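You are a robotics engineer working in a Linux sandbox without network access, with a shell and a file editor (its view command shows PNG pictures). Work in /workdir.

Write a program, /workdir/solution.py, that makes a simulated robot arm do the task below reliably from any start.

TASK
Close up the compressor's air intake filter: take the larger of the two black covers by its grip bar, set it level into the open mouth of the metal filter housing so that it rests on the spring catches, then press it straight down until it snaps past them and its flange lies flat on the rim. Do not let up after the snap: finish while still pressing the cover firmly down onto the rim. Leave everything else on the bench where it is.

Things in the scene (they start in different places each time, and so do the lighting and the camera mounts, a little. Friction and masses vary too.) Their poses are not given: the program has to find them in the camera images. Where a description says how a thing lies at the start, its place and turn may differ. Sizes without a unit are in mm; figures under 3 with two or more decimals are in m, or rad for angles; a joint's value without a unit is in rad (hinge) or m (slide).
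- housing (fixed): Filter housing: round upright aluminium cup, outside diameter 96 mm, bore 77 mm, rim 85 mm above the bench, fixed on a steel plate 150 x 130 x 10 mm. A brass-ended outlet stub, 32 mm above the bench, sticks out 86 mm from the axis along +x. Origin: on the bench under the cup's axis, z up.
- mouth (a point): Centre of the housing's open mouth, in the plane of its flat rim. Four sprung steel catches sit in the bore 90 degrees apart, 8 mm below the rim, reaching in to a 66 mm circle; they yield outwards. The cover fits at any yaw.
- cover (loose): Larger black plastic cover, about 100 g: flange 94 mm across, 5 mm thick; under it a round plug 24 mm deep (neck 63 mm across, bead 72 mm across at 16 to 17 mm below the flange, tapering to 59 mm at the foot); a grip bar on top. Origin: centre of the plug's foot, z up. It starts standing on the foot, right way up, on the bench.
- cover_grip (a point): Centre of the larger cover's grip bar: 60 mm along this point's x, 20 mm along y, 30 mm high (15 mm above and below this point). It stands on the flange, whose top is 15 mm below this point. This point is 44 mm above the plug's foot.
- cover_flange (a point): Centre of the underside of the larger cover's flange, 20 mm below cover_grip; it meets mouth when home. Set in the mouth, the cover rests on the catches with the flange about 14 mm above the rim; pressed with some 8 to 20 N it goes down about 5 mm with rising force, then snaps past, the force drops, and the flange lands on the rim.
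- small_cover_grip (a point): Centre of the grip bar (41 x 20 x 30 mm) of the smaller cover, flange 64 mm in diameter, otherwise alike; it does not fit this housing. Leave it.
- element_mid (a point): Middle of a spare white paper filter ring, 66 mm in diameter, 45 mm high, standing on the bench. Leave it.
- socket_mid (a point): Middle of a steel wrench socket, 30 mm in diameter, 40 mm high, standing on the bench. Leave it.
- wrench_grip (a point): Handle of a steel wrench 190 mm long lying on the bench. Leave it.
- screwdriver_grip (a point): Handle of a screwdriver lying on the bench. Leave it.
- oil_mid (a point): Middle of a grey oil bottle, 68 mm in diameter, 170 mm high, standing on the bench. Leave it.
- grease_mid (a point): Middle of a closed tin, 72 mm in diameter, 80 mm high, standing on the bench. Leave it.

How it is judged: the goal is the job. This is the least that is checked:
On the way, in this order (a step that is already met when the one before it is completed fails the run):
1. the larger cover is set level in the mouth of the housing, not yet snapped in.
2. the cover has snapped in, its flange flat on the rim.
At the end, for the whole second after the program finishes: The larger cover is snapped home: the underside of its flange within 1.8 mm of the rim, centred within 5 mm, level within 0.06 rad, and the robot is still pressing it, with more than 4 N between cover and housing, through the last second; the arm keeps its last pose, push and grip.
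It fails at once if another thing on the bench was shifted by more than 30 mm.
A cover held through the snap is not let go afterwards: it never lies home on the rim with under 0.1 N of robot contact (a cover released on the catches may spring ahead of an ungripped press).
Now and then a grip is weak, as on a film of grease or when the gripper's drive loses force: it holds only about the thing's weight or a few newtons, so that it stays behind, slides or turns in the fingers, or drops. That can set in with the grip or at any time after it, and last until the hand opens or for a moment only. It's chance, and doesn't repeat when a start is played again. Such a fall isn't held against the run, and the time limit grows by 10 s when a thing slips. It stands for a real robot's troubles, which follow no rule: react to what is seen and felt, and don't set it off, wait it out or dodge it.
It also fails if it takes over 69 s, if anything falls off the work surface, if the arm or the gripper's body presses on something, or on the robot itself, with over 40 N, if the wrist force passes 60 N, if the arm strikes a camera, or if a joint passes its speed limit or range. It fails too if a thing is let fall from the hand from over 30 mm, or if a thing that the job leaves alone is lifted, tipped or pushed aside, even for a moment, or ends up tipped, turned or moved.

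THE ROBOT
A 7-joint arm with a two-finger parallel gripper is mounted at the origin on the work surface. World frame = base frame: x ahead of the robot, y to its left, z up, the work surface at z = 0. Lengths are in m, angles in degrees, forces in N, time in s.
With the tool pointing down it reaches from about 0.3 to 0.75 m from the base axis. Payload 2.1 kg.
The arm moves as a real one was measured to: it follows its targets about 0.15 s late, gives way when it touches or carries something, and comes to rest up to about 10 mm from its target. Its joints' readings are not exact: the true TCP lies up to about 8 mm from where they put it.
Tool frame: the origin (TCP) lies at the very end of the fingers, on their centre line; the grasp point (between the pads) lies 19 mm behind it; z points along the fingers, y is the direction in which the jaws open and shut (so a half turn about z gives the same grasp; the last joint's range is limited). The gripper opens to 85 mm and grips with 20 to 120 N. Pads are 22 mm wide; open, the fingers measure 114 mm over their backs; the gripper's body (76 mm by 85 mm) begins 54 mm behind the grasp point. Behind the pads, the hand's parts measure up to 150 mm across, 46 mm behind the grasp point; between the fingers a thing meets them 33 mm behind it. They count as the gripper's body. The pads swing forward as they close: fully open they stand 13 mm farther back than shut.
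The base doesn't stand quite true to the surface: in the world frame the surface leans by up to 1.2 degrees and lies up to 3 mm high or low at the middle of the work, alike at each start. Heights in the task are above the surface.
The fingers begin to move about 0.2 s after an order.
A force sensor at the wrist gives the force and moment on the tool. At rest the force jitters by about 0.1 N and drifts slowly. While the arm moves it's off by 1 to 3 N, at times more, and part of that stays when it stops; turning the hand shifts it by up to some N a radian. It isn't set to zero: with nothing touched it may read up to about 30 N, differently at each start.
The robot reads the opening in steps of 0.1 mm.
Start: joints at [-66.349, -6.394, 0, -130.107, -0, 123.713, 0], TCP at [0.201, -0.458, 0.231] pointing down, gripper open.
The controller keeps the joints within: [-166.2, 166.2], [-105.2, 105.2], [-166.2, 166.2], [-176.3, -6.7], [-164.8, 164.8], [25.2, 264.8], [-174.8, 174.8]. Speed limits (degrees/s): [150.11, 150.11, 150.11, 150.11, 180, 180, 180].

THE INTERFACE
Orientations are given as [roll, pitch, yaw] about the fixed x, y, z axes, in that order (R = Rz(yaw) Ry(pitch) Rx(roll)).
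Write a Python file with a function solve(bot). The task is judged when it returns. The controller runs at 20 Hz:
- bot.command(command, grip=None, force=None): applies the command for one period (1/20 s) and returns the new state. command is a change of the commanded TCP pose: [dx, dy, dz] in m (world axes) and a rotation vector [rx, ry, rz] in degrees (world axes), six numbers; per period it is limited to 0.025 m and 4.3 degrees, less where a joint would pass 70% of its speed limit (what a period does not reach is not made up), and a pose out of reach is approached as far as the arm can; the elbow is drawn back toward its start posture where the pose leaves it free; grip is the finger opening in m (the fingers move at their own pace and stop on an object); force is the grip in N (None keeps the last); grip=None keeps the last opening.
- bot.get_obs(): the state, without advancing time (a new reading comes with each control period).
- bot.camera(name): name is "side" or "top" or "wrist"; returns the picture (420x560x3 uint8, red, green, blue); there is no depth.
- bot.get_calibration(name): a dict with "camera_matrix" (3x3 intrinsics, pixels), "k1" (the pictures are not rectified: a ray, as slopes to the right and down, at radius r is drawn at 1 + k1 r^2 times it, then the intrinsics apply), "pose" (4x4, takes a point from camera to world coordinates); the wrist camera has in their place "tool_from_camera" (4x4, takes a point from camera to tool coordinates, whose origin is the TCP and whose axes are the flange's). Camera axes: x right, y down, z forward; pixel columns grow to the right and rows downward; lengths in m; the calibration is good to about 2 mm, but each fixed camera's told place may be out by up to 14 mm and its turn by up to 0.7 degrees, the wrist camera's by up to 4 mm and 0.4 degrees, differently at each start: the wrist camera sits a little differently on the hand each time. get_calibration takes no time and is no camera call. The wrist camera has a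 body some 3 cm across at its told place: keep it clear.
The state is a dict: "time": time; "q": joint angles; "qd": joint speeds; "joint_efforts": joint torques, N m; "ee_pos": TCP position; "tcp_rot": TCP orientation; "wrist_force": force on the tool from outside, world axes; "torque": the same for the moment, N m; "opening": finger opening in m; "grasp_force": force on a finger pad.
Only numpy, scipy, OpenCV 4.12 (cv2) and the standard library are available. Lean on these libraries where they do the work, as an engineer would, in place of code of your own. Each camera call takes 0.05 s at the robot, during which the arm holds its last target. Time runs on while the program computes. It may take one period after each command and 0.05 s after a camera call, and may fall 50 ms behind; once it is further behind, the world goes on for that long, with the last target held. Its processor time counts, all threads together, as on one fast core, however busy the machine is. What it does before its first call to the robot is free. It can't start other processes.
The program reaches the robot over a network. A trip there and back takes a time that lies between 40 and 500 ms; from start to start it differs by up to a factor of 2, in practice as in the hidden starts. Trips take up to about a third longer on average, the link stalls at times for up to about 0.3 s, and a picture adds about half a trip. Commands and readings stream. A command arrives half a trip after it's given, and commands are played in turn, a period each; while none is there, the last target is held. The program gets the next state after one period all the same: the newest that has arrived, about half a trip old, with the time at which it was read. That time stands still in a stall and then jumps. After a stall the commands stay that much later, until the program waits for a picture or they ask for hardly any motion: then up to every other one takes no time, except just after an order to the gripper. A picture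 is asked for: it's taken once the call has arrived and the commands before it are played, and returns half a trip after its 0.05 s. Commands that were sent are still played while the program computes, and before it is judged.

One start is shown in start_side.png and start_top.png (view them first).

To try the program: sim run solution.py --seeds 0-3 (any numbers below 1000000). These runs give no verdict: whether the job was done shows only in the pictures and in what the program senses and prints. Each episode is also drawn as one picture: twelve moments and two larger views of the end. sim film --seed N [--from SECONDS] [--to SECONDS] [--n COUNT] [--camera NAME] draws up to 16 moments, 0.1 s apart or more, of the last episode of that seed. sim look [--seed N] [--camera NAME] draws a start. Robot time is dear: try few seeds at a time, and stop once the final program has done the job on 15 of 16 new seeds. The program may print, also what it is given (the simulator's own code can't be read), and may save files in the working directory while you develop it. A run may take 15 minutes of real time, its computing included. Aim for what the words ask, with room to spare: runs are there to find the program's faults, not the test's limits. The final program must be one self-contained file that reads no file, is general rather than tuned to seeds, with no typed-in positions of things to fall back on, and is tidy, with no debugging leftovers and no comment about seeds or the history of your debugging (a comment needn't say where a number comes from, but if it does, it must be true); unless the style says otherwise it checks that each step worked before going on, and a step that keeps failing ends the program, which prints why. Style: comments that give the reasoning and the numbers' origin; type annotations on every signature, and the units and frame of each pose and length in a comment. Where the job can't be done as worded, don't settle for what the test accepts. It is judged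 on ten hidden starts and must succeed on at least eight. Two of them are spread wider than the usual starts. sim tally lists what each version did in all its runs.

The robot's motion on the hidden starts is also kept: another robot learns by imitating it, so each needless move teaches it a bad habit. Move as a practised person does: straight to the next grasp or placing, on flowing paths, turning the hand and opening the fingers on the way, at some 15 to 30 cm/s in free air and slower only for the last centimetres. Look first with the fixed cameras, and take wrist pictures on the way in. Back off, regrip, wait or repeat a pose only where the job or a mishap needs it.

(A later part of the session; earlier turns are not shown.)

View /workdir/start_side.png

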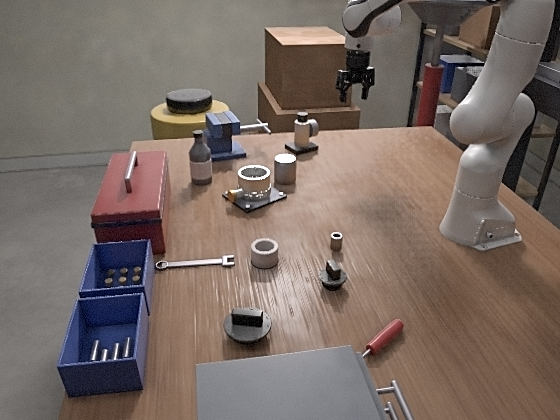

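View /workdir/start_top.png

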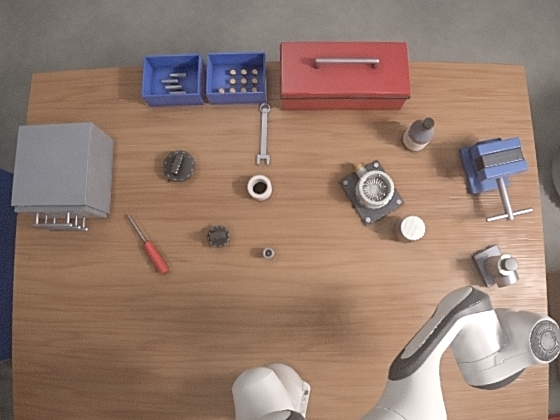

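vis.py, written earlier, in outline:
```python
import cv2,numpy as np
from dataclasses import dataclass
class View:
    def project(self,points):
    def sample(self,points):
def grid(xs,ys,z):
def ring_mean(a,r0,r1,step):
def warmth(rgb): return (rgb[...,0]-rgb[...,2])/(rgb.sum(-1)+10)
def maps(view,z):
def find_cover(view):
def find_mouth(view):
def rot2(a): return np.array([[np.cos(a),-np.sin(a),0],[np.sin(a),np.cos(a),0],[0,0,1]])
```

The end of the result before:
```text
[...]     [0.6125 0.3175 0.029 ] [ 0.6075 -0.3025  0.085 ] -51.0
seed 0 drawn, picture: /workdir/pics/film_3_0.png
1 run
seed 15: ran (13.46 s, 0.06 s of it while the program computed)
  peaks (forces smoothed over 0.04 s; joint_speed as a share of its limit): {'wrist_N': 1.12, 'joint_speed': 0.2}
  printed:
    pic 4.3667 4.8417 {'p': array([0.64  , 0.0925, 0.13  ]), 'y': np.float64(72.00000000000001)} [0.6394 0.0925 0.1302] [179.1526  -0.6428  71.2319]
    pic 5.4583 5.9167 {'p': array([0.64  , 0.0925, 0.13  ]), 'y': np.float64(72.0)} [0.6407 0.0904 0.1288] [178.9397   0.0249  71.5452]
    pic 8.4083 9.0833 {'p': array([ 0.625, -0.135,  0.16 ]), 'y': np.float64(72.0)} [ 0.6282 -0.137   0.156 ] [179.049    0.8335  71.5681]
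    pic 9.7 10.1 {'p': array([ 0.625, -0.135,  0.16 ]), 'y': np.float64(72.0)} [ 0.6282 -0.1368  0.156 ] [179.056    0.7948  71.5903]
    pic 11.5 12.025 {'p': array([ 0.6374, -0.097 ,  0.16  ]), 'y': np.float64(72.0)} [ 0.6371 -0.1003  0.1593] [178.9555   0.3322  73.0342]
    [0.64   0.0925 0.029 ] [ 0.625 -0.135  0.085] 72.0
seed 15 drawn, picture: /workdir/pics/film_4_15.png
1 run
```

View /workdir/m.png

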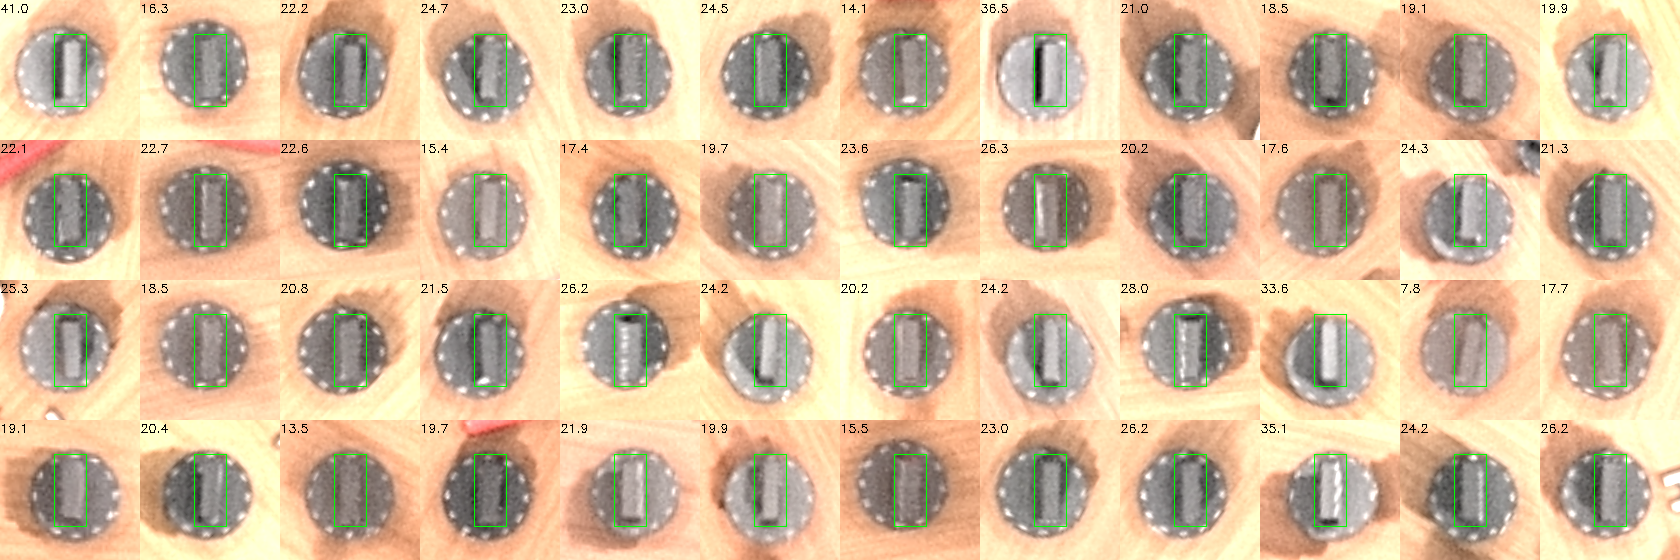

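```bash
cd /workdir; python3 -c "
import pickle,cv2,numpy as np
np.set_printoptions(precision=1,suppress=True,linewidth=200)
o=[]
for k in (0,1):
    d=pickle.load(open(f'data/h{k}.pkl','rb')); o.append(np.hstack([d['pics'][i][0] for i in (1,3,4)]))
cv2.imwrite('m.png',np.vstack(o)[...,::-1])
d=pickle.load(open('data/h0.pkl','rb'))
for q,y,o in d['log'][::3]: print('%.2f'%o['time'],q*1e3,(o['ee_pos']-q)*1e3,o['tcp_rot'],o['wrist_force'],o['torque']*10,'%.4f'%o['opening'])
"
```

View /workdir/m.png

```text
0.36 [ 200.5 -457.7  231.3] [-0. -0. -0.] [180.    0.  -66.4] [  3.8   7.2 -12.3] [ 2.3 -0.1  0.6] 0.0854
0.53 [ 200.9 -456.8  231.1] [-0.5 -0.9  0.1] [-180.     0.   -66.3] [  3.8   7.3 -12.3] [ 2.4 -0.   0.8] 0.0854
0.68 [ 202.9 -453.2  230.7] [-2.4 -4.6  0.6] [-180.     0.   -66.3] [  3.8   7.2 -12.2] [2.2 0.  0.7] 0.0854
0.80 [ 207.1 -445.3  229.6] [ -6.6 -12.4   1.6] [-180.     0.   -66.3] [  3.7   7.4 -12.2] [2.2 0.  0.6] 0.0798
0.98 [ 214.1 -432.   227.9] [-13.3 -25.    2.8] [180.    0.1 -66.3] [  3.4   7.1 -12.4] [2.2 0.  0.6] 0.0541
1.12 [ 224.3 -412.8  225.4] [-21.3 -41.5   3.6] [180.    0.3 -65.9] [  3.1   7.3 -12.1] [1.9 0.1 0.6] 0.0500
1.26 [ 237.9 -387.3  222.1] [-29.5 -60.1   3.6] [179.9   0.7 -65.3] [  3.2   6.8 -12.3] [1.6 0.  0.7] 0.0500
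1.41 [ 254.7 -355.7  217.9] [-37.9 -78.1   4.9] [179.8   1.2 -64.8] [  3.3   7.4 -12.7] [ 1.6 -0.1  0.6] 0.0500
1.57 [ 274.6 -318.2  213. ] [-45.6 -92.    7.4] [179.4   1.6 -64.1] [  3.    7.  -12.3] [ 1.3 -0.1  0.5] 0.0500
1.71 [ 297.4 -275.4  207.4] [ -55.4 -109.2   10.5] [179.3   2.  -63.6] [  4.    7.3 -12.4] [ 1.5 -0.5  0.6] 0.0500
1.88 [ 322.5 -228.2  201.3] [ -62.  -119.3   12.7] [179.2   2.4 -62.8] [  3.5   6.5 -12.4] [ 1.2 -0.3  0.5] 0.0500
2.03 [ 349.4 -177.5  194.7] [ -67.8 -130.8   14. ] [179.1   2.5 -61.9] [  4.3   7.2 -12. ] [ 1.3 -0.5  0.6] 0.0500
2.17 [ 377.6 -124.4  187.7] [ -73.2 -140.7   15.6] [179.    2.5 -61. ] [  2.5   7.1 -12.2] [ 1.5 -0.8  0.5] 0.0500
2.33 [406.5 -70.1 180.6] [ -77.1 -145.7   17. ] [178.8   2.2 -59.9] [  3.6   8.3 -11.6] [ 1.7 -0.9  0.4] 0.0500
2.44 [435.3 -15.8 173.5] [ -86.1 -159.9   19.6] [178.8   1.9 -59.1] [  3.4   8.2 -13.3] [ 1.8 -0.8  0.5] 0.0500
2.60 [463.6  37.3 166.6] [ -87.8 -157.    21.9] [178.7   1.  -58. ] [  3.3   6.3 -12.2] [ 2.1 -0.9  0.4] 0.0500
2.74 [490.5  88.  160. ] [ -92.9 -157.7   24.3] [178.8  -0.2 -57. ] [  3.7   8.7 -13.8] [ 2.4 -0.1  0.4] 0.0500
2.91 [515.6 135.2 153.8] [ -89.  -144.    25.2] [179.6  -0.7 -56.1] [  3.7   7.1 -12.6] [ 2.7 -0.1  0.5] 0.0500
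3.08 [538.3 178.  148.2] [ -80.7 -126.1   24.4] [-179.9   -0.7  -55.1] [  4.    8.9 -11.4] [ 2.6 -0.   0.5] 0.0500
3.23 [558.3 215.5 143.3] [ -76.4 -117.9   23.8] [-179.8   -0.6  -54.2] [  3.2   6.4 -12. ] [2.5 0.  0.5] 0.0500
3.37 [575.1 247.1 139.2] [ -68.5 -105.8   22.5] [-179.3   -0.5  -53.4] [  3.3   6.5 -12.4] [2.1 0.  0.5] 0.0500
3.52 [588.6 272.6 135.9] [-55.5 -84.1  19. ] [-178.2   -0.1  -52.6] [  4.    7.8 -12.8] [2.6 0.  0.5] 0.0500
3.65 [598.8 291.8 133.4] [-48.5 -72.5  15.6] [-177.9    0.4  -52.1] [  2.8   7.5 -12.9] [ 2.1 -0.   0.6] 0.0500
3.83 [605.9 305.1 131.6] [-35.8 -50.3  10.5] [-178.     0.8  -51.5] [  4.4   7.4 -12.1] [ 2.  -0.1  0.5] 0.0500
3.98 [610.1 313.  130.6] [-26.2 -33.1   7. ] [-178.2    1.   -51.1] [  2.7   7.8 -11.8] [ 1.9 -0.1  0.5] 0.0500
4.13 [612.  316.6 130.1] [-18.1 -19.4   4.2] [-178.5    1.1  -50.7] [  3.3   6.3 -12.5] [ 2.2 -0.3  0.5] 0.0500
4.26 [612.5 317.5 130. ] [-11.9 -11.    2.3] [-178.7    0.9  -50.5] [  3.4   7.2 -11.8] [ 2.2 -0.3  0.4] 0.0500
4.87 [612.5 317.5 130. ] [ 0.1 -3.  -0.5] [-179.2   -0.7  -50.5] [  3.    7.4 -12.3] [2.3 0.2 0.5] 0.0500
5.00 [612.5 317.5 130. ] [ 0.3 -3.1 -0.4] [-179.3   -0.7  -50.5] [  3.    7.3 -12.3] [2.2 0.2 0.5] 0.0500
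5.14 [612.5 317.5 130. ] [ 0.4 -3.4 -0.5] [-179.3   -0.7  -50.6] [  2.7   7.3 -12.6] [2.3 0.2 0.4] 0.0500
5.32 [612.5 317.5 130. ] [ 0.5 -3.3 -1.3] [-179.3   -0.6  -51. ] [  3.1   7.3 -12.5] [2.2 0.2 0.6] 0.0500
5.86 [612.5 317.1 130. ] [ 1.3 -1.7 -2.9] [-179.5   -0.6  -51.4] [  3.1   7.4 -12.3] [2.4 0.  0.5] 0.0500
6.03 [612.5 312.2 130.3] [ 1.5  3.3 -3. ] [-179.5   -0.6  -51.4] [  3.2   7.4 -12.2] [ 2.4 -0.   0.4] 0.0500
6.14 [612.3 297.8 131. ] [ 1.7 17.5 -3.7] [-179.5   -0.6  -51.4] [  3.    7.4 -12.3] [2.3 0.1 0.6] 0.0500
6.31 [612.1 271.4 132.2] [ 2.1 43.2 -5.6] [-179.6   -0.5  -51.5] [  2.8   7.5 -12.2] [2.5 0.1 0.5] 0.0500
6.47 [611.8 232.2 134.1] [ 4.6 76.8 -8.8] [-179.7   -0.5  -51.5] [  2.4   7.9 -12.4] [3.  0.3 0.6] 0.0500
6.62 [611.4 181.2 136.6] [  9.1 110.4 -11.6] [179.9  -0.7 -51.5] [  3.    8.4 -12.3] [ 3.4 -0.4  0.6] 0.0500
6.76 [610.9 120.7 139.5] [ 10.5 143.8 -13.4] [179.1  -0.9 -51.6] [  3.1   8.2 -12.2] [ 3.7 -0.3  0.6] 0.0500
6.92 [610.4  53.8 142.8] [ 10.3 162.1 -13.1] [178.1  -0.8 -51.8] [  2.    8.5 -11.4] [ 3.5 -0.6  0.5] 0.0500
7.07 [609.8 -15.7 146.1] [ 10.1 174.  -12.8] [177.6  -0.6 -52. ] [  2.9   7.8 -11.7] [ 3.3 -0.7  0.5] 0.0500
7.22 [609.3 -83.9 149.4] [  8.4 176.7 -13. ] [177.5  -0.5 -52.1] [  2.9   8.7 -12.6] [ 3.2 -0.9  0.4] 0.0500
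7.37 [ 608.8 -146.9  152.5] [  5.5 169.6 -12.1] [177.6  -0.3 -52.3] [  3.9   7.6 -12.1] [ 2.7 -0.7  0.5] 0.0500
7.48 [ 608.3 -201.4  155.1] [  2.7 169.1 -11.4] [177.7  -0.3 -52.3] [  3.    8.  -12.5] [ 2.5 -0.6  0.6] 0.0500
7.66 [ 608.  -244.7  157.2] [ -3.6 134.2  -9.5] [178.   -0.3 -52.4] [  2.4   6.4 -12.9] [ 2.  -0.4  0.5] 0.0500
7.81 [ 607.7 -275.4  158.7] [ -8.  105.7  -3.7] [178.7  -0.9 -52.3] [  3.5   7.7 -12.5] [ 2.  -0.   0.6] 0.0500
7.97 [ 607.6 -293.6  159.6] [-7.8 68.9  0.5] [179.4  -1.7 -52.1] [  2.3   6.6 -12.2] [2.  0.1 0.6] 0.0500
8.10 [ 607.5 -301.3  159.9] [-7.1 44.6 -0.2] [179.5  -1.9 -52. ] [  3.1   6.7 -11.9] [2.  0.2 0.7] 0.0500
8.27 [ 607.5 -302.5  160. ] [-5.7 16.3 -0.6] [179.5  -1.8 -51.8] [  3.5   6.7 -12.6] [1.9 0.1 0.6] 0.0500
8.85 [ 607.5 -302.5  160. ] [-2.6 -2.6  0.1] [179.2  -1.4 -51.5] [  3.1   7.6 -12.5] [2.5 0.  0.5] 0.0500
9.01 [ 607.5 -302.5  160. ] [-2.5 -2.5  0.1] [179.2  -1.4 -51.5] [  3.1   7.5 -12.3] [2.5 0.1 0.4] 0.0500
9.16 [ 607.5 -302.5  160. ] [-2.5 -2.5  0.2] [179.2  -1.4 -51.5] [  3.1   7.5 -12.4] [2.5 0.  0.5] 0.0500
9.29 [ 607.5 -302.5  160. ] [-2.3 -2.1  0.1] [179.2  -1.4 -51.4] [  3.2   7.4 -12.4] [2.7 0.  0.5] 0.0500
9.88 [ 608.2 -303.3  160. ] [-2.6 -0.5 -0. ] [179.4  -1.3 -51.4] [  3.1   7.4 -12.3] [2.5 0.2 0.5] 0.0500
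10.00 [ 611.6 -307.6  160. ] [-6.   3.7 -0. ] [179.4  -1.3 -51.4] [  3.1   7.3 -12.3] [2.5 0.1 0.5] 0.0500
10.16 [ 617.7 -315.1  160. ] [-12.1  11.3   0. ] [179.5  -1.3 -51.4] [  3.1   7.5 -12.4] [2.5 0.1 0.5] 0.0500
10.33 [ 624.7 -323.7  160. ] [-17.8  18.3   0.7] [179.5  -1.3 -51.5] [  3.2   7.6 -12.5] [2.6 0.3 0.5] 0.0500
10.47 [ 630.1 -330.4  160. ] [-19.8  20.    1.5] [179.6  -1.4 -51.6] [  3.2   7.8 -12.1] [2.7 0.3 0.6] 0.0500
10.62 [ 632.5 -333.3  160. ] [-16.5  14.7   1.7] [179.6  -1.5 -51.6] [  3.5   7.1 -12.2] [2.6 0.2 0.5] 0.0500
10.77 [ 632.7 -333.6  160. ] [-10.6   7.    1.1] [179.6  -1.5 -51.7] [  2.7   7.  -12. ] [2.4 0.1 0.5] 0.0500
10.88 [ 632.7 -333.6  160. ] [-6.3  2.2  0.3] [179.5  -1.5 -51.7] [  3.2   7.1 -12.2] [2.3 0.  0.6] 0.0500
11.07 [ 632.7 -333.6  160. ] [-2.5 -0.7 -0.5] [179.5  -1.3 -51.7] [  3.4   7.3 -12.6] [2.3 0.1 0.6] 0.0500
```

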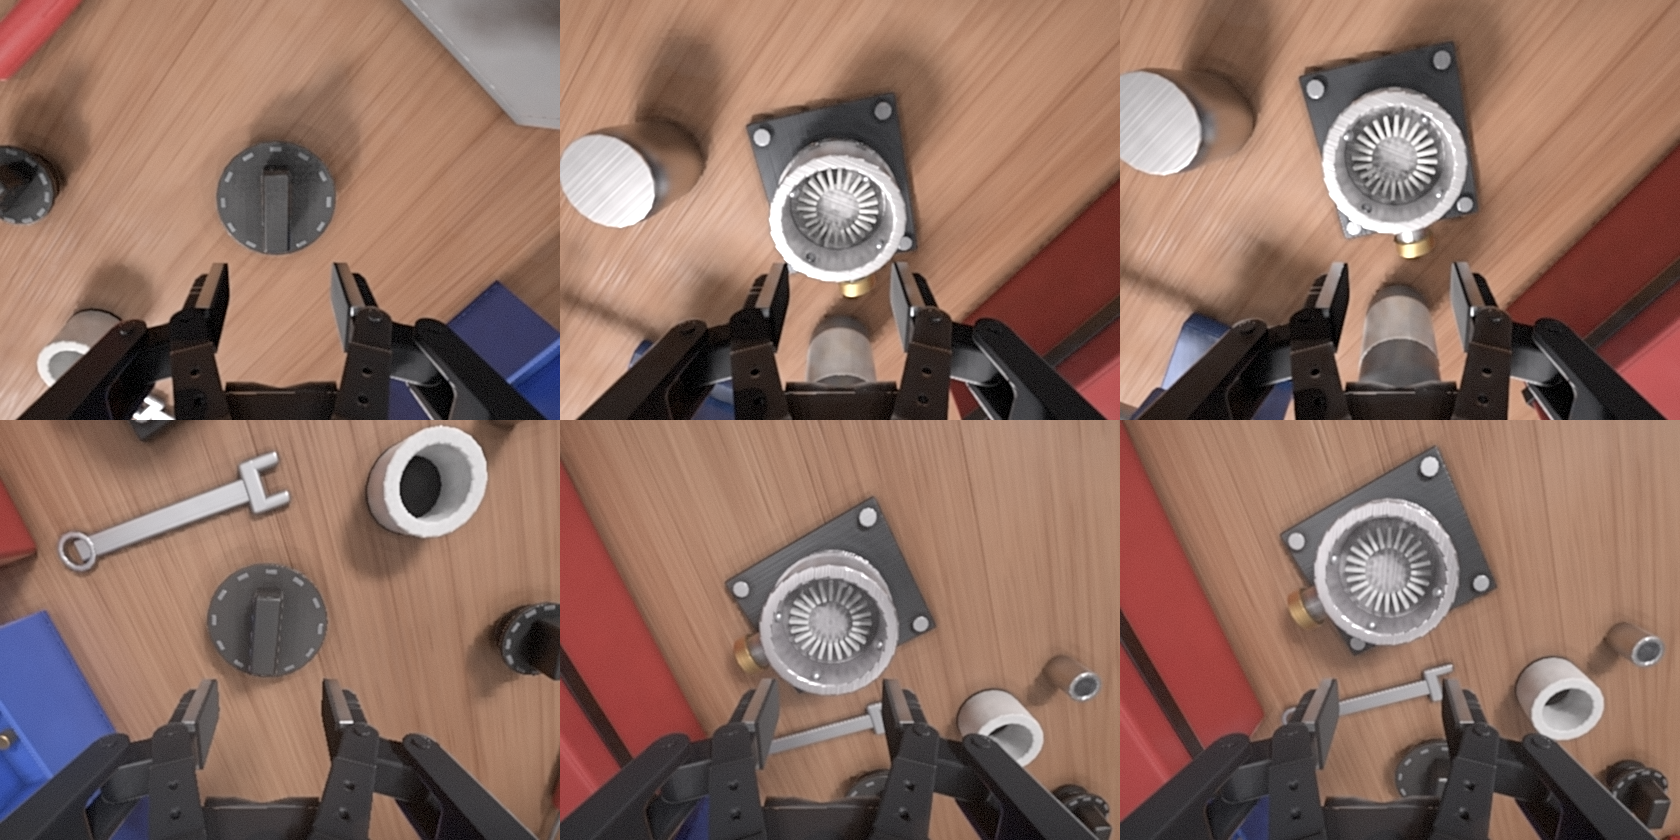

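```bash
cd /workdir; cat > t3.py <<'E'
from vis import *
import pickle
from scipy.spatial.transform import Rotation as Rot
def wv(im,o,c):
    T=np.eye(4);T[:3,:3]=Rot.from_euler('xyz',o['tcp_rot'],degrees=True).as_matrix();T[:3,3]=o['ee_pos']
    return View(im.astype(np.float32),c['camera_matrix'],c['k1'],T@c['tool_from_camera'])
if __name__=='__main__':
  R=[]
  for k in (0,1):
    d=pickle.load(open(f'data/h{k}.pkl','rb')); g=np.arange(-.08,.08,.00025); r=[]
    for i,p,gain in ((1,d['p'],2),(3,d['m'],1),(4,d['m'],1)):
        v=wv(*d['pics'][i],d['c']); r.append(np.clip(v.sample(grid(g,g,0)@rot2(np.radians(d['a'])).T+p)*gain,0,255).astype(np.uint8))
    R.append(np.hstack(r))
  cv2.imwrite('m.png',np.vstack(R)[...,::-1])
E
python3 t3.py
```

View /workdir/m.png

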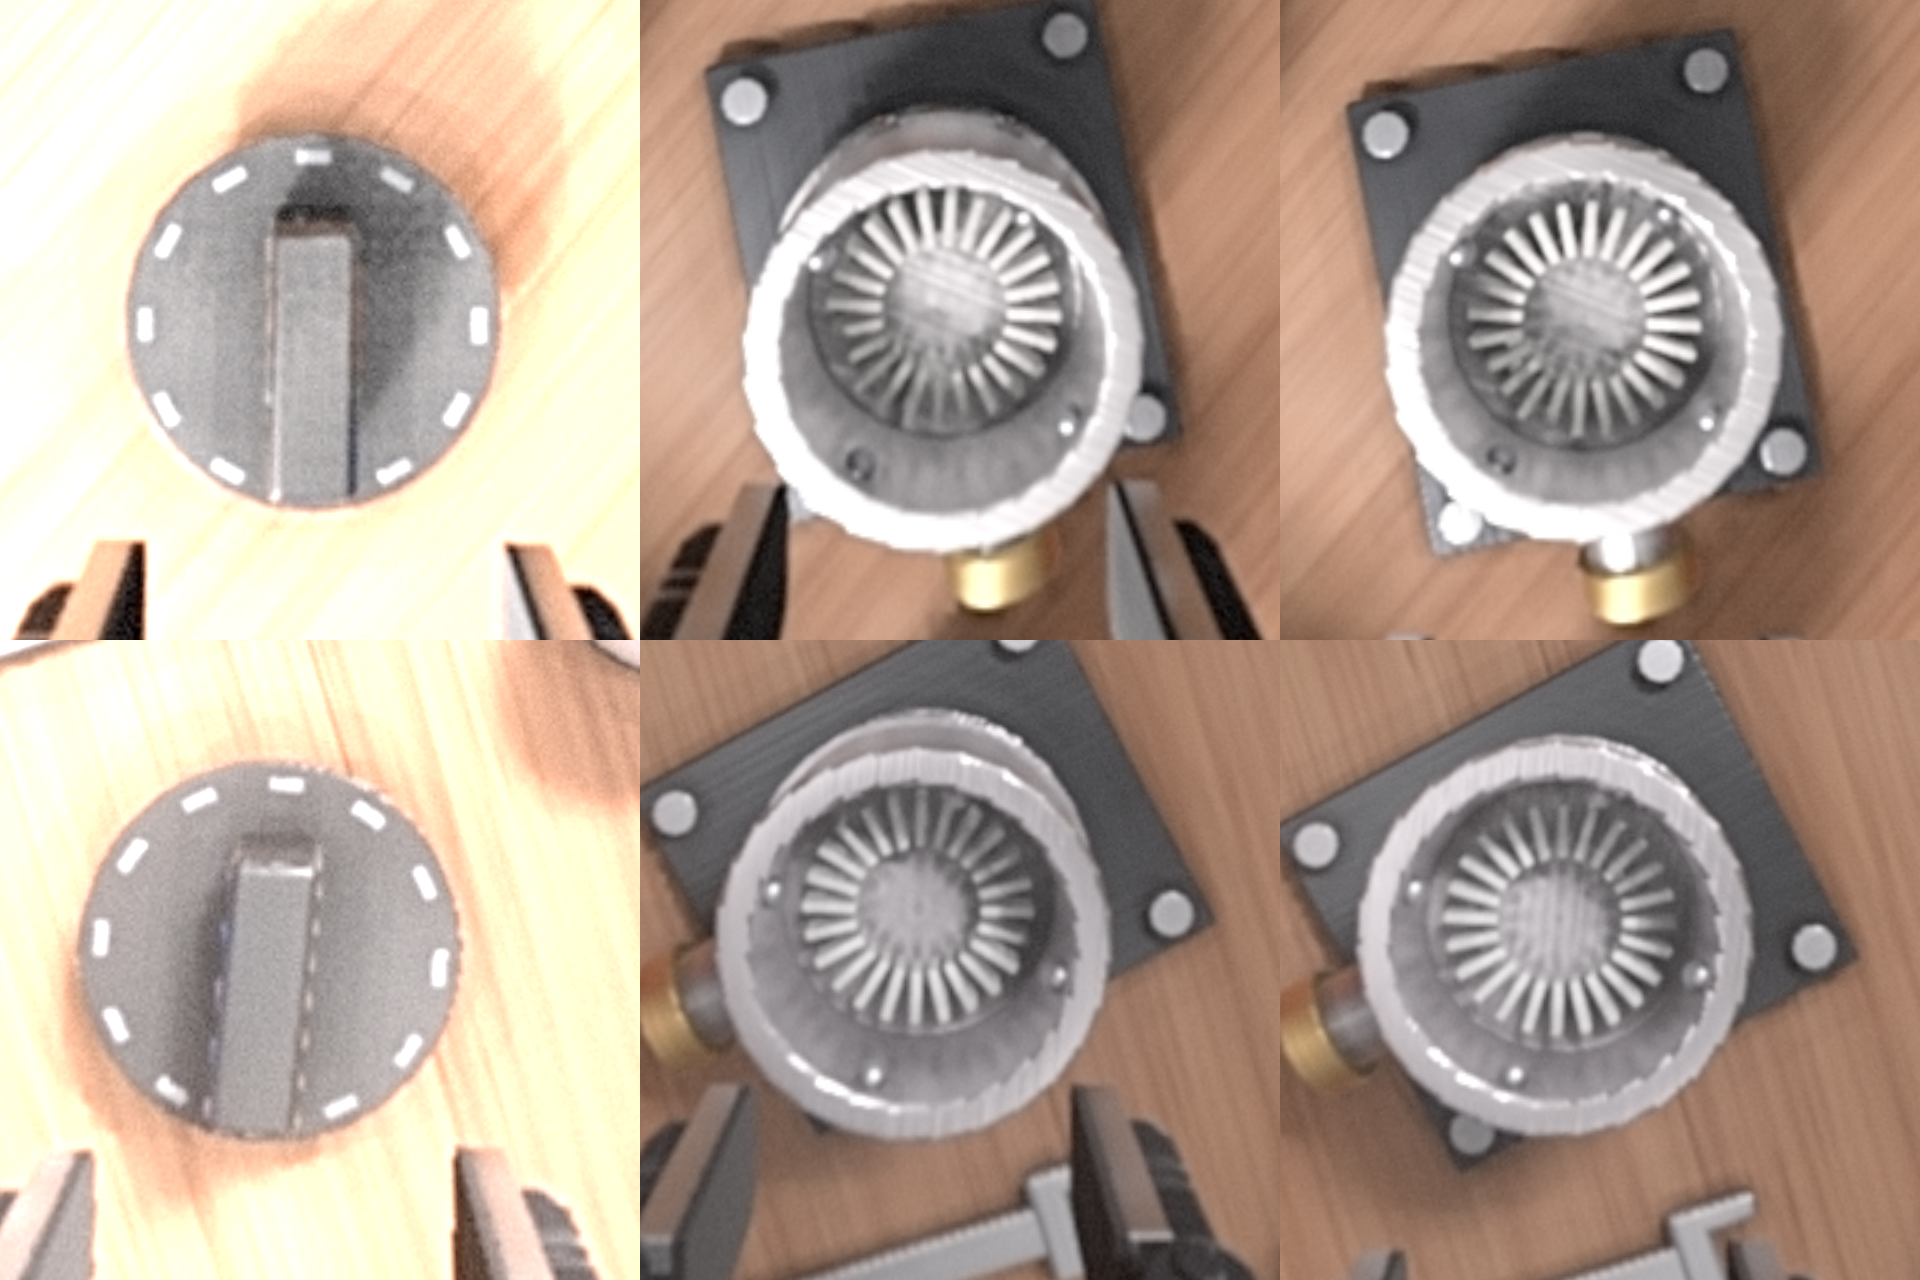

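```bash
cd /workdir; cat > solution.py <<'E'
"""Close the intake filter: pick the large cover, set it in the housing, press it home.

Lengths are in m, forces in N, times in s and angles in rad, unless a comment says otherwise.
"World" is the robot's base frame. A "pose" is a 4x4 matrix. The cover's frame has its origin at
the centre of the flange's top face, x along the grip bar and z up.
"""
from collections import deque
from dataclasses import dataclass
from typing import Any, Callable, Iterator, Optional

import cv2
import numpy as np
from scipy.optimize import least_squares
from scipy.spatial import cKDTree
from scipy.spatial.transform import Rotation

Array = np.ndarray
UP = np.array([0.0, 0.0, 1.0])
PERIOD = 0.05

FLANGE_RADIUS = 0.047
FLANGE_THICKNESS = 0.005
FLANGE_TOP = 0.029
BAR_WIDTH = 0.020
BAR_HEIGHT = 0.030
RIM_HEIGHT = 0.085
RIM_RADIUS = 0.048
BORE_RADIUS = 0.0385
SEAT_GAP = 0.014
TICK_ANGLES = np.radians(np.arange(0, 360, 30))
TICKS = 0.042 * np.stack([np.cos(TICK_ANGLES), np.sin(TICK_ANGLES), np.zeros(12)], -1)

OPEN = 0.050
GRIP_FORCE = 80.0
TIP_GAP = 0.006
CRUISE = 0.28
TURN_RATE = np.radians(70)
LOOK_OFFSET = 0.050


class StepFailed(Exception):
    """A step did not work; the message says why."""


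# ---------------------------------------------------------------- geometry

def make_pose(position: Array, rotation: Array) -> Array:
    pose = np.eye(4)
    pose[:3, :3], pose[:3, 3] = rotation, position
    return pose


def transform(pose: Array, points: Array) -> Array:
    return points @ pose[:3, :3].T + pose[:3, 3]


def about_z(angle: float) -> Array:
    return Rotation.from_euler("z", angle).as_matrix()


def heading(vector: Array) -> float:
    return float(np.arctan2(vector[1], vector[0]))


def nearest(angle: float, reference: float, period: float) -> float:
    return reference + (angle - reference + period / 2) % period - period / 2


def grid(*axes: Any) -> Array:
    return np.stack(np.meshgrid(*axes, indexing="ij"), -1)


def span(half: float, step: float) -> Array:
    count = round(half / step)
    return np.arange(-count, count + 1) * step


# ---------------------------------------------------------------- vision

@dataclass
class View:
    image: Array
    matrix: Array
    k1: float
    pose: Array

    def project(self, points: Array) -> Array:
        local = (points - self.pose[:3, 3]) @ self.pose[:3, :3]
        slope = local[..., :2] / local[..., 2:]
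        slope = slope * (1 + self.k1 * np.minimum((slope ** 2).sum(-1, keepdims=True), 1.5))
        return slope * np.diag(self.matrix)[:2] + self.matrix[:2, 2]

    def sample(self, points: Array) -> Array:
        pixels = self.project(points).astype(np.float32)
        return cv2.remap(self.image, pixels, None, cv2.INTER_LINEAR, borderMode=cv2.BORDER_REPLICATE)


MAP_STEP = 0.0025


def ring_mean(values: Array, inner: float, outer: float) -> Array:
    radius = np.linalg.norm(grid(span(outer, MAP_STEP), span(outer, MAP_STEP)), axis=-1)
    kernel = ((radius >= inner) & (radius <= outer)).astype(np.float32)
    return cv2.filter2D(values, -1, kernel / kernel.sum(), borderType=cv2.BORDER_REPLICATE)


def bench_map(view: View, centre: Array, half: tuple[float, float]) -> tuple[Array, Array, Array]:
    points = centre + grid(span(half[0], MAP_STEP), span(half[1], MAP_STEP), [0.0])[:, :, 0]
    rgb = view.sample(points)
    warmth = (rgb[..., 0] - rgb[..., 2]) / (rgb.sum(-1) + 10)
    coarse = view.image[::4, ::4]
    bench_warmth = (coarse[..., 0] - coarse[..., 2]) / (coarse.sum(-1) + 10)
    wood = (bench_warmth > 0.08) & (bench_warmth < 0.3)
    grey = np.clip((0.8 - np.abs(warmth) / np.median(bench_warmth[wood])) / 0.4, 0, 1)
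    return points, grey, rgb.mean(-1) / np.median(coarse[wood].mean(-1))


def spot_cover(view: View, centre: Array, half: tuple[float, float]) -> Optional[Array]:
    points, grey, light = bench_map(view, centre, half)
    black = grey * np.clip((1.15 - light) / 0.3, 0, 1)
    score = np.minimum(ring_mean(black, 0, 0.034), ring_mean(black, 0.034, 0.045)) - ring_mean(grey, 0.050, 0.060)
    return points.reshape(-1, 3)[score.argmax()] if score.max() > 0.42 else None


def spot_mouth(view: View, centre: Array, half: tuple[float, float]) -> Optional[Array]:
    points, grey, light = bench_map(view, centre, half)
    light = np.minimum(light, 1.6)
    score = (ring_mean(light * grey, 0.039, 0.047) - ring_mean(light, 0.052, 0.062)) * ring_mean(grey, 0, 0.060)
    return points.reshape(-1, 3)[score.argmax()] if score.max() > 0.3 else None


def bar_yaw(view: View, cover: Array, angles: Array) -> float:
    step = 0.002
    patch = grid(span(0.038, step), span(0.020, step), [BAR_HEIGHT])[:, :, 0]
    across = np.abs(span(0.016, step))
    top, beside = across < 0.009, across > 0.011
    kernel = np.tile(top / top.sum() - beside / beside.sum(), (29, 1)).astype(np.float32)
    contrast = [cv2.matchTemplate(view.sample(transform(cover, patch @ about_z(angle).T)).mean(-1),
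                                  kernel, cv2.TM_CCORR)[3:-3].max() for angle in angles]
    return float(angles[np.argmax(contrast)])


def light_marks(view: View) -> Array:
    light = cv2.GaussianBlur(view.image.mean(-1), (0, 0), 0.8)
    ground = cv2.morphologyEx(light, cv2.MORPH_OPEN, np.ones((11, 11), np.uint8))
    lift = light - ground
    peak = cv2.dilate(lift, np.ones((7, 7), np.uint8))
    mask = (lift > 0.5 * peak) & (peak > 0.3 * ground + 8) & (ground < 140)
    _, _, stats, centres = cv2.connectedComponentsWithStats(mask.astype(np.uint8), connectivity=4)
    area, size = stats[:, cv2.CC_STAT_AREA], stats[:, 2:4].max(1)
    return centres[(area >= 12) & (size <= 22) & (area > 0.2 * size ** 2)]


def fit_cover(view: View, positions: Array, rotations: Array) -> Optional[Array]:
    marks = light_marks(view)
    if len(marks) < 6:
        return None
    tree = cKDTree(marks)
    blank = np.ones(view.image.shape[:2], np.uint8)
    blank[tuple(marks.round().astype(int).T[::-1])] = 0
    closeness = np.exp(-cv2.distanceTransform(blank, cv2.DIST_L2, 3) ** 2 / 18)
    ticks = positions[:, None] + TICKS @ rotations.transpose(0, 2, 1)
    pixels = view.project(ticks).round().astype(int)
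    score = closeness[pixels[..., 1].clip(0, 419), pixels[..., 0].clip(0, 559)].sum(1)
    start = make_pose(positions[score.argmax()], rotations[score.argmax()])

    def moved(change: Array) -> Array:
        return start @ make_pose(change[:3], Rotation.from_rotvec(change[3:]).as_matrix())

    change = np.zeros(6)
    for gate in (6.0, 3.0, 1.5):
        distance, index = tree.query(view.project(transform(moved(change), TICKS)))
        seen = distance < gate
        if seen.sum() < 6:
            return None
        change = least_squares(
            lambda c: np.r_[(view.project(transform(moved(c), TICKS[seen])) - marks[index[seen]]).ravel(), 3 * c[3:5]],
            change, loss="soft_l1", f_scale=0.5, x_scale=[0.001] * 3 + [0.02] * 3, max_nfev=8).x
    print("  ticks", seen.sum(), distance[seen].mean().round(2))
    return moved(change)


def cover_near(view: View, centre: Array) -> Optional[Array]:
    """Pose of a cover that stands level."""
    spot = spot_cover(view, centre, (0.11, 0.11))
    if spot is None:
        return None
    guesses = grid(span(0.006, 0.002), span(0.006, 0.002), span(0.012, 0.004), np.radians(np.arange(0, 30, 3))).reshape(-1, 4)
    ray = (spot - view.pose[:3, 3]) / (spot - view.pose[:3, 3])[2]
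    positions = spot + guesses[:, :3] * [1, 1, 0] + guesses[:, 2:3] * ray
    cover = fit_cover(view, positions, Rotation.from_euler("z", guesses[:, 3]).as_matrix())
    if cover is None:
        return None
    return cover @ make_pose(np.zeros(3), about_z(bar_yaw(view, cover, TICK_ANGLES[:6])))


def cover_in_hand(view: View, tool: Array) -> Optional[Array]:
    guesses = grid(span(0.012, 0.002), span(0.005, 0.0025), np.arange(-0.004, 0.032, 0.003), np.radians(span(24, 4))).reshape(-1, 4)
    swing = Rotation.from_euler("y", guesses[:, 3])
    pivot = np.array([0, 0, -0.012])
    positions = transform(tool, pivot + swing.apply(guesses[:, :3] - pivot))
    return fit_cover(view, positions, tool[:3, :3] @ swing.as_matrix() @ np.diag([1.0, -1.0, -1.0]))


def fit_mouth(view: View, guess: Array, held: Array) -> Optional[Array]:
    angles = np.radians(np.arange(0, 360, 4))
    spokes = np.stack([np.cos(angles), np.sin(angles), np.zeros_like(angles)], -1)
    outline = view.project(transform(held, spokes * (FLANGE_RADIUS + 0.004)))
    hidden = np.zeros(view.image.shape[:2], np.float32)
    cv2.fillConvexPoly(hidden, outline.round().astype(np.int32), 1.0)
    hidden[int(outline[:, 1].mean()):] = 1
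    mask = View(hidden, view.matrix, view.k1, view.pose)
    light = View(cv2.GaussianBlur(view.image.min(-1), (0, 0), 0.8), view.matrix, view.k1, view.pose)

    centres = guess + grid(span(0.028, 0.002), span(0.028, 0.002), [0.0]).reshape(-1, 1, 3)
    inside, rim, outside = (light.sample(centres + spokes[::2] * r) for r in (0.035, 0.043, 0.052))
    visible = mask.sample(centres + spokes[::2] * 0.043) == 0
    centre = centres[((np.clip(rim - outside, -40, 40) + np.clip(rim - inside, -25, 25)) * visible).sum(1).argmax(), 0]

    for reach in (0.004, 0.002):
        offsets = span(reach, 0.00025)
        probes = centre + spokes[:, None] * (RIM_RADIUS + offsets)[:, None]
        fall = -np.gradient(light.sample(probes), axis=1)
        best = fall.argmax(1)
        good = (mask.sample(probes).max(1) == 0) & (fall.max(1) > 2) & (best > 0) & (best < len(offsets) - 1)
        if good.sum() < 25:
            return None
        rays = probes[good, best[good]] - view.pose[:3, 3]

        def misfit(c: Array) -> Array:
            edge = view.pose[:3, 3] + rays * ((c[2] - view.pose[2, 3]) / rays[:, 2:])
            return np.linalg.norm(edge - c, axis=1) - RIM_RADIUS

        fit = least_squares(misfit, centre, loss="cauchy", f_scale=0.0004, x_scale=0.001, max_nfev=15)
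        centre = fit.x
    print("  rim", good.sum(), (np.abs(fit.fun) < 0.0008).sum(), np.median(np.abs(fit.fun)).round(5))
    return centre if (np.abs(fit.fun) < 0.0008).sum() >= 25 and abs(centre[2] - RIM_HEIGHT) < 0.02 else None


# ---------------------------------------------------------------- motion

def attitude(waypoint: Array) -> Rotation:
    return Rotation.from_euler("xyz", waypoint[3:] + [np.pi, 0, 0])


def curve(start: Array, goal: Array, leave: Array, arrive: Array, speed: float, ramp: float) -> Iterator[Array]:
    u = np.linspace(0, 1, 200)[:, None]
    a, b = start[:3], goal[:3]
    points = (1 - u) ** 3 * a + 3 * u * (1 - u) ** 2 * (a + leave) + 3 * u ** 2 * (1 - u) * (b + arrive) + u ** 3 * b
    length = np.r_[0, np.cumsum(np.linalg.norm(np.diff(points, axis=0), axis=1))]
    duration = max(length[-1] / speed, 1.3 * np.abs(goal[3:] - start[3:]).max() / TURN_RATE, ramp) + ramp
    times = np.arange(PERIOD / 2, duration, PERIOD)
    pace = np.sin(np.pi / 2 * np.clip(np.minimum(times, duration - times) / ramp, 0, 1)) ** 2
    for share in np.cumsum(pace) / pace.sum():
        position = [np.interp(share * length[-1], length, axis) for axis in points.T]
        turned = np.sin(np.pi / 2 * share) ** 2 * 0.5 + 0.5 * share
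        yield np.r_[position, start[3:] + turned * (goal[3:] - start[3:])]


class Arm:
    def __init__(self, bot: Any) -> None:
        self.bot = bot
        self.state = bot.get_obs()
        self.wanted = np.zeros(6)
        self.wanted = self.measured()
        self.sent = self.wanted.copy()
        self.trim = np.zeros(6)
        self.recent = deque([self.wanted], maxlen=12)
        self.grip: Optional[float] = None

    def measured(self) -> Array:
        roll, pitch, yaw = np.radians(self.state["tcp_rot"])
        return np.r_[self.state["ee_pos"], nearest(roll - np.pi, 0, 2 * np.pi), pitch, nearest(yaw, self.wanted[5], 2 * np.pi)]

    def tool(self) -> Array:
        return make_pose(self.state["ee_pos"], attitude(self.measured()).as_matrix())

    def step(self, wanted: Array, trim_axes: Any = 1.0) -> None:
        self.wanted = wanted
        self.recent.append(wanted)
        measured = self.measured()
        error = np.clip(measured, np.min(self.recent, 0), np.max(self.recent, 0)) - measured
        limit = np.array([0.010] * 3 + [0.04] * 3)
        self.trim = np.clip(self.trim + 0.06 * trim_axes * np.clip(error, -limit / 2, limit / 2), -limit, limit)
        target = wanted + self.trim
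        turn = (attitude(target) * attitude(self.sent).inv()).as_rotvec(degrees=True)
        self.state = self.bot.command(np.r_[target[:3] - self.sent[:3], turn], grip=self.grip, force=GRIP_FORCE)
        self.sent = target

    def wait(self, seconds: float, done: Callable[[], bool] = lambda: False, trim_axes: Any = 1.0) -> bool:
        for _ in range(round(seconds / PERIOD)):
            if done():
                return True
            self.step(self.wanted, trim_axes)
        return done()

    def picture(self, name: str) -> View:
        image = self.bot.camera(name).astype(np.float32)
        self.state = self.bot.get_obs()
        self.recent = deque([self.wanted], maxlen=12)
        calibration = self.bot.get_calibration(name)
        pose = self.tool() @ calibration["tool_from_camera"] if name == "wrist" else calibration["pose"]
        return View(image, np.asarray(calibration["camera_matrix"]), calibration["k1"], np.asarray(pose))


def solve(bot: Any) -> None:
    np.set_printoptions(precision=4, suppress=True)
    arm = Arm(bot)
    top = arm.picture("top")
    spot = spot_cover(top, np.array([0.52, 0, FLANGE_TOP]), (0.3, 0.55))
    mouth = spot_mouth(top, np.array([0.52, 0, RIM_HEIGHT]), (0.3, 0.55))
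    yaw = bar_yaw(top, make_pose(spot, np.eye(3)), np.radians(np.arange(0, 180, 3)))
    yaw = nearest(yaw, heading(spot) + np.radians(25), np.pi)
    hover = np.r_[spot + 0.08 * UP, 0, 0, yaw]
    way = (hover - arm.wanted)[:3] * [1, 1, 0] / 3
    arm.grip = OPEN
    for w in curve(arm.wanted, hover, way + [0.05, 0, 0], -way + 0.07 * UP, CRUISE, 0.6):
        arm.step(w, 0)
    arm.wait(0.15, trim_axes=0)
    cover = cover_near(arm.picture("wrist"), spot)
    print("cover", spot, cover[:3, 3], cover[:3, 2], np.degrees([yaw, heading(cover[:3, 0])]))
    mouth[:2] += (cover[:3, 3] - spot)[:2]
    grasp = np.r_[cover[:3, 3] + TIP_GAP * UP, 0, 0, nearest(heading(cover[:3, 0]), yaw, np.pi)]
    for w in curve(arm.wanted, grasp, (grasp - arm.wanted)[:3] * [0.7, 0.7, 0.2], 0.06 * UP, 0.15, 0.5):
        arm.step(w)
    arm.wait(0.6, lambda: arm.measured()[2] - grasp[2] < 0.012)
    arm.grip = 0.0
    arm.wait(1.5, lambda: arm.state["grasp_force"] > 15)
    print("grasp", arm.measured() - grasp, arm.state["opening"], arm.state["grasp_force"])
    back = heading(grasp[:3] - mouth)
    yaw = min(np.clip(grasp[5], back - np.radians(40), back + np.radians(40)), heading(mouth) + np.radians(140))
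    look = np.r_[mouth + about_z(yaw) @ [LOOK_OFFSET, 0, 0.07], 0, 0, yaw]
    for w in curve(arm.wanted, look, 0.13 * UP, (grasp - look)[:3] * [0.4, 0.4, 0], CRUISE, 0.6):
        arm.step(w, 0)
    arm.wait(0.15, trim_axes=0)
    view = arm.picture("wrist")
    tool = arm.tool()
    tare = arm.state["wrist_force"]
    held = cover_in_hand(view, tool)
    print("held", (np.linalg.inv(tool) @ held)[:3, 2:].T)
    seen = fit_mouth(view, mouth, held)
    print("mouth", mouth, seen)
    mouth = seen
    in_hand = np.linalg.inv(tool) @ held
    seat = np.r_[0, 0, 0, 0, 0, yaw]
    seat[:3] = mouth + (SEAT_GAP + FLANGE_THICKNESS) * UP - attitude(seat).apply(in_hand[:3, 3])
    above = seat + np.r_[0.014 * UP, 0, 0, 0]
    for w in curve(arm.wanted, above, (above - arm.wanted)[:3] * [0.7, 0.7, 0], 0.03 * UP, 0.12, 0.5):
        arm.step(w)
    print("seat", seat)
    for _ in range(120):
        push = (arm.state["wrist_force"] - tare)[2]
        speed = np.clip(0.001 * (25 - push), -0.02, 0.015)
        arm.step(arm.wanted - np.r_[speed * PERIOD * UP, 0, 0, 0], np.array([1, 1, 0, 1, 1, 1]) * (push < 2))
    view = arm.picture("wrist")
    held = cover_in_hand(view, arm.tool())
    print("end", held[:3, 3] - mouth, held[:3, 2], (np.linalg.inv(arm.tool()) @ held)[:3, 2:].T)
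E
cat > wrap.py <<'E'

import pickle as _p, os as _os
_solve=solve
class _Rec:
    def __init__(s,b): s.b=b; s.log=[]; s.pics=[]
    def command(s,c,grip=None,force=None):
        o=s.b.command(c,grip=grip,force=force); s.log.append((np.array(c),grip,o)); return o
    def get_obs(s): return s.b.get_obs()
    def get_calibration(s,n): return s.b.get_calibration(n)
    def camera(s,n):
        im=s.b.camera(n); s.pics.append((n,im,s.b.get_obs(),s.b.get_calibration(n),len(s.log))); return im
def solve(bot):
    r=_Rec(bot); o0=bot.get_obs()
    try: _solve(r)
    finally:
        k=len([f for f in _os.listdir('data') if f.startswith('r')])
        _p.dump(dict(log=r.log,pics=r.pics,o0=o0),open(f'data/r{k}.pkl','wb')); print('rec',k)
E
cat > t4.py <<'E'
from solution import *
import pickle,time
np.set_printoptions(precision=4,suppress=True)
def tl(o): return make_pose(o['ee_pos'],Rotation.from_euler('xyz',o['tcp_rot'],degrees=True).as_matrix())
def wv(im,o,c): return View(im.astype(np.float32),c['camera_matrix'],c['k1'],tl(o)@c['tool_from_camera'] if 'tool_from_camera' in c else c['pose'])
if __name__=='__main__':
  for k in (0,1):
    d=pickle.load(open(f'data/h{k}.pkl','rb'))
    for i in (0,1):
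        t=time.time();c=cover_near(wv(*d['pics'][i],d['c']),d['p']);print(c[:3,3],c[:3,2],np.degrees(heading(c[:3,0])),time.time()-t)
    for i in (2,3,4):
        t=time.time();print(fit_mouth(wv(*d['pics'][i],d['c']),d['m'],tl(d['pics'][i][1])),time.time()-t)
E
python3 t4.py
```

```text
  ticks 11 0.18
[0.613  0.3143 0.0279] [-0.0168  0.0209  0.9996] 128.566926780446 0.03082585334777832
  ticks 11 0.17
[0.6119 0.315  0.0279] [-0.0018  0.0216  0.9998] 128.55566281839342 0.024594783782958984
None 0.019785165786743164
None 0.02022409439086914
  rim 53 47 0.00026
[ 0.6065 -0.3075  0.0922] 0.024784088134765625
  ticks 11 0.08
[0.6518 0.084  0.0315] [-0.0078  0.0178  0.9998] 67.02213307437196 0.02490067481994629
  ticks 11 0.19
[0.6509 0.0862 0.0314] [-0.0114  0.0136  0.9998] 66.47213548715892 0.02541661262512207
  rim 32 31 0.00022
[ 0.6335 -0.1437  0.0915] 0.025846004486083984
None 0.02428579330444336
  rim 58 47 0.00042
[ 0.6334 -0.1445  0.0898] 0.025969982147216797
```

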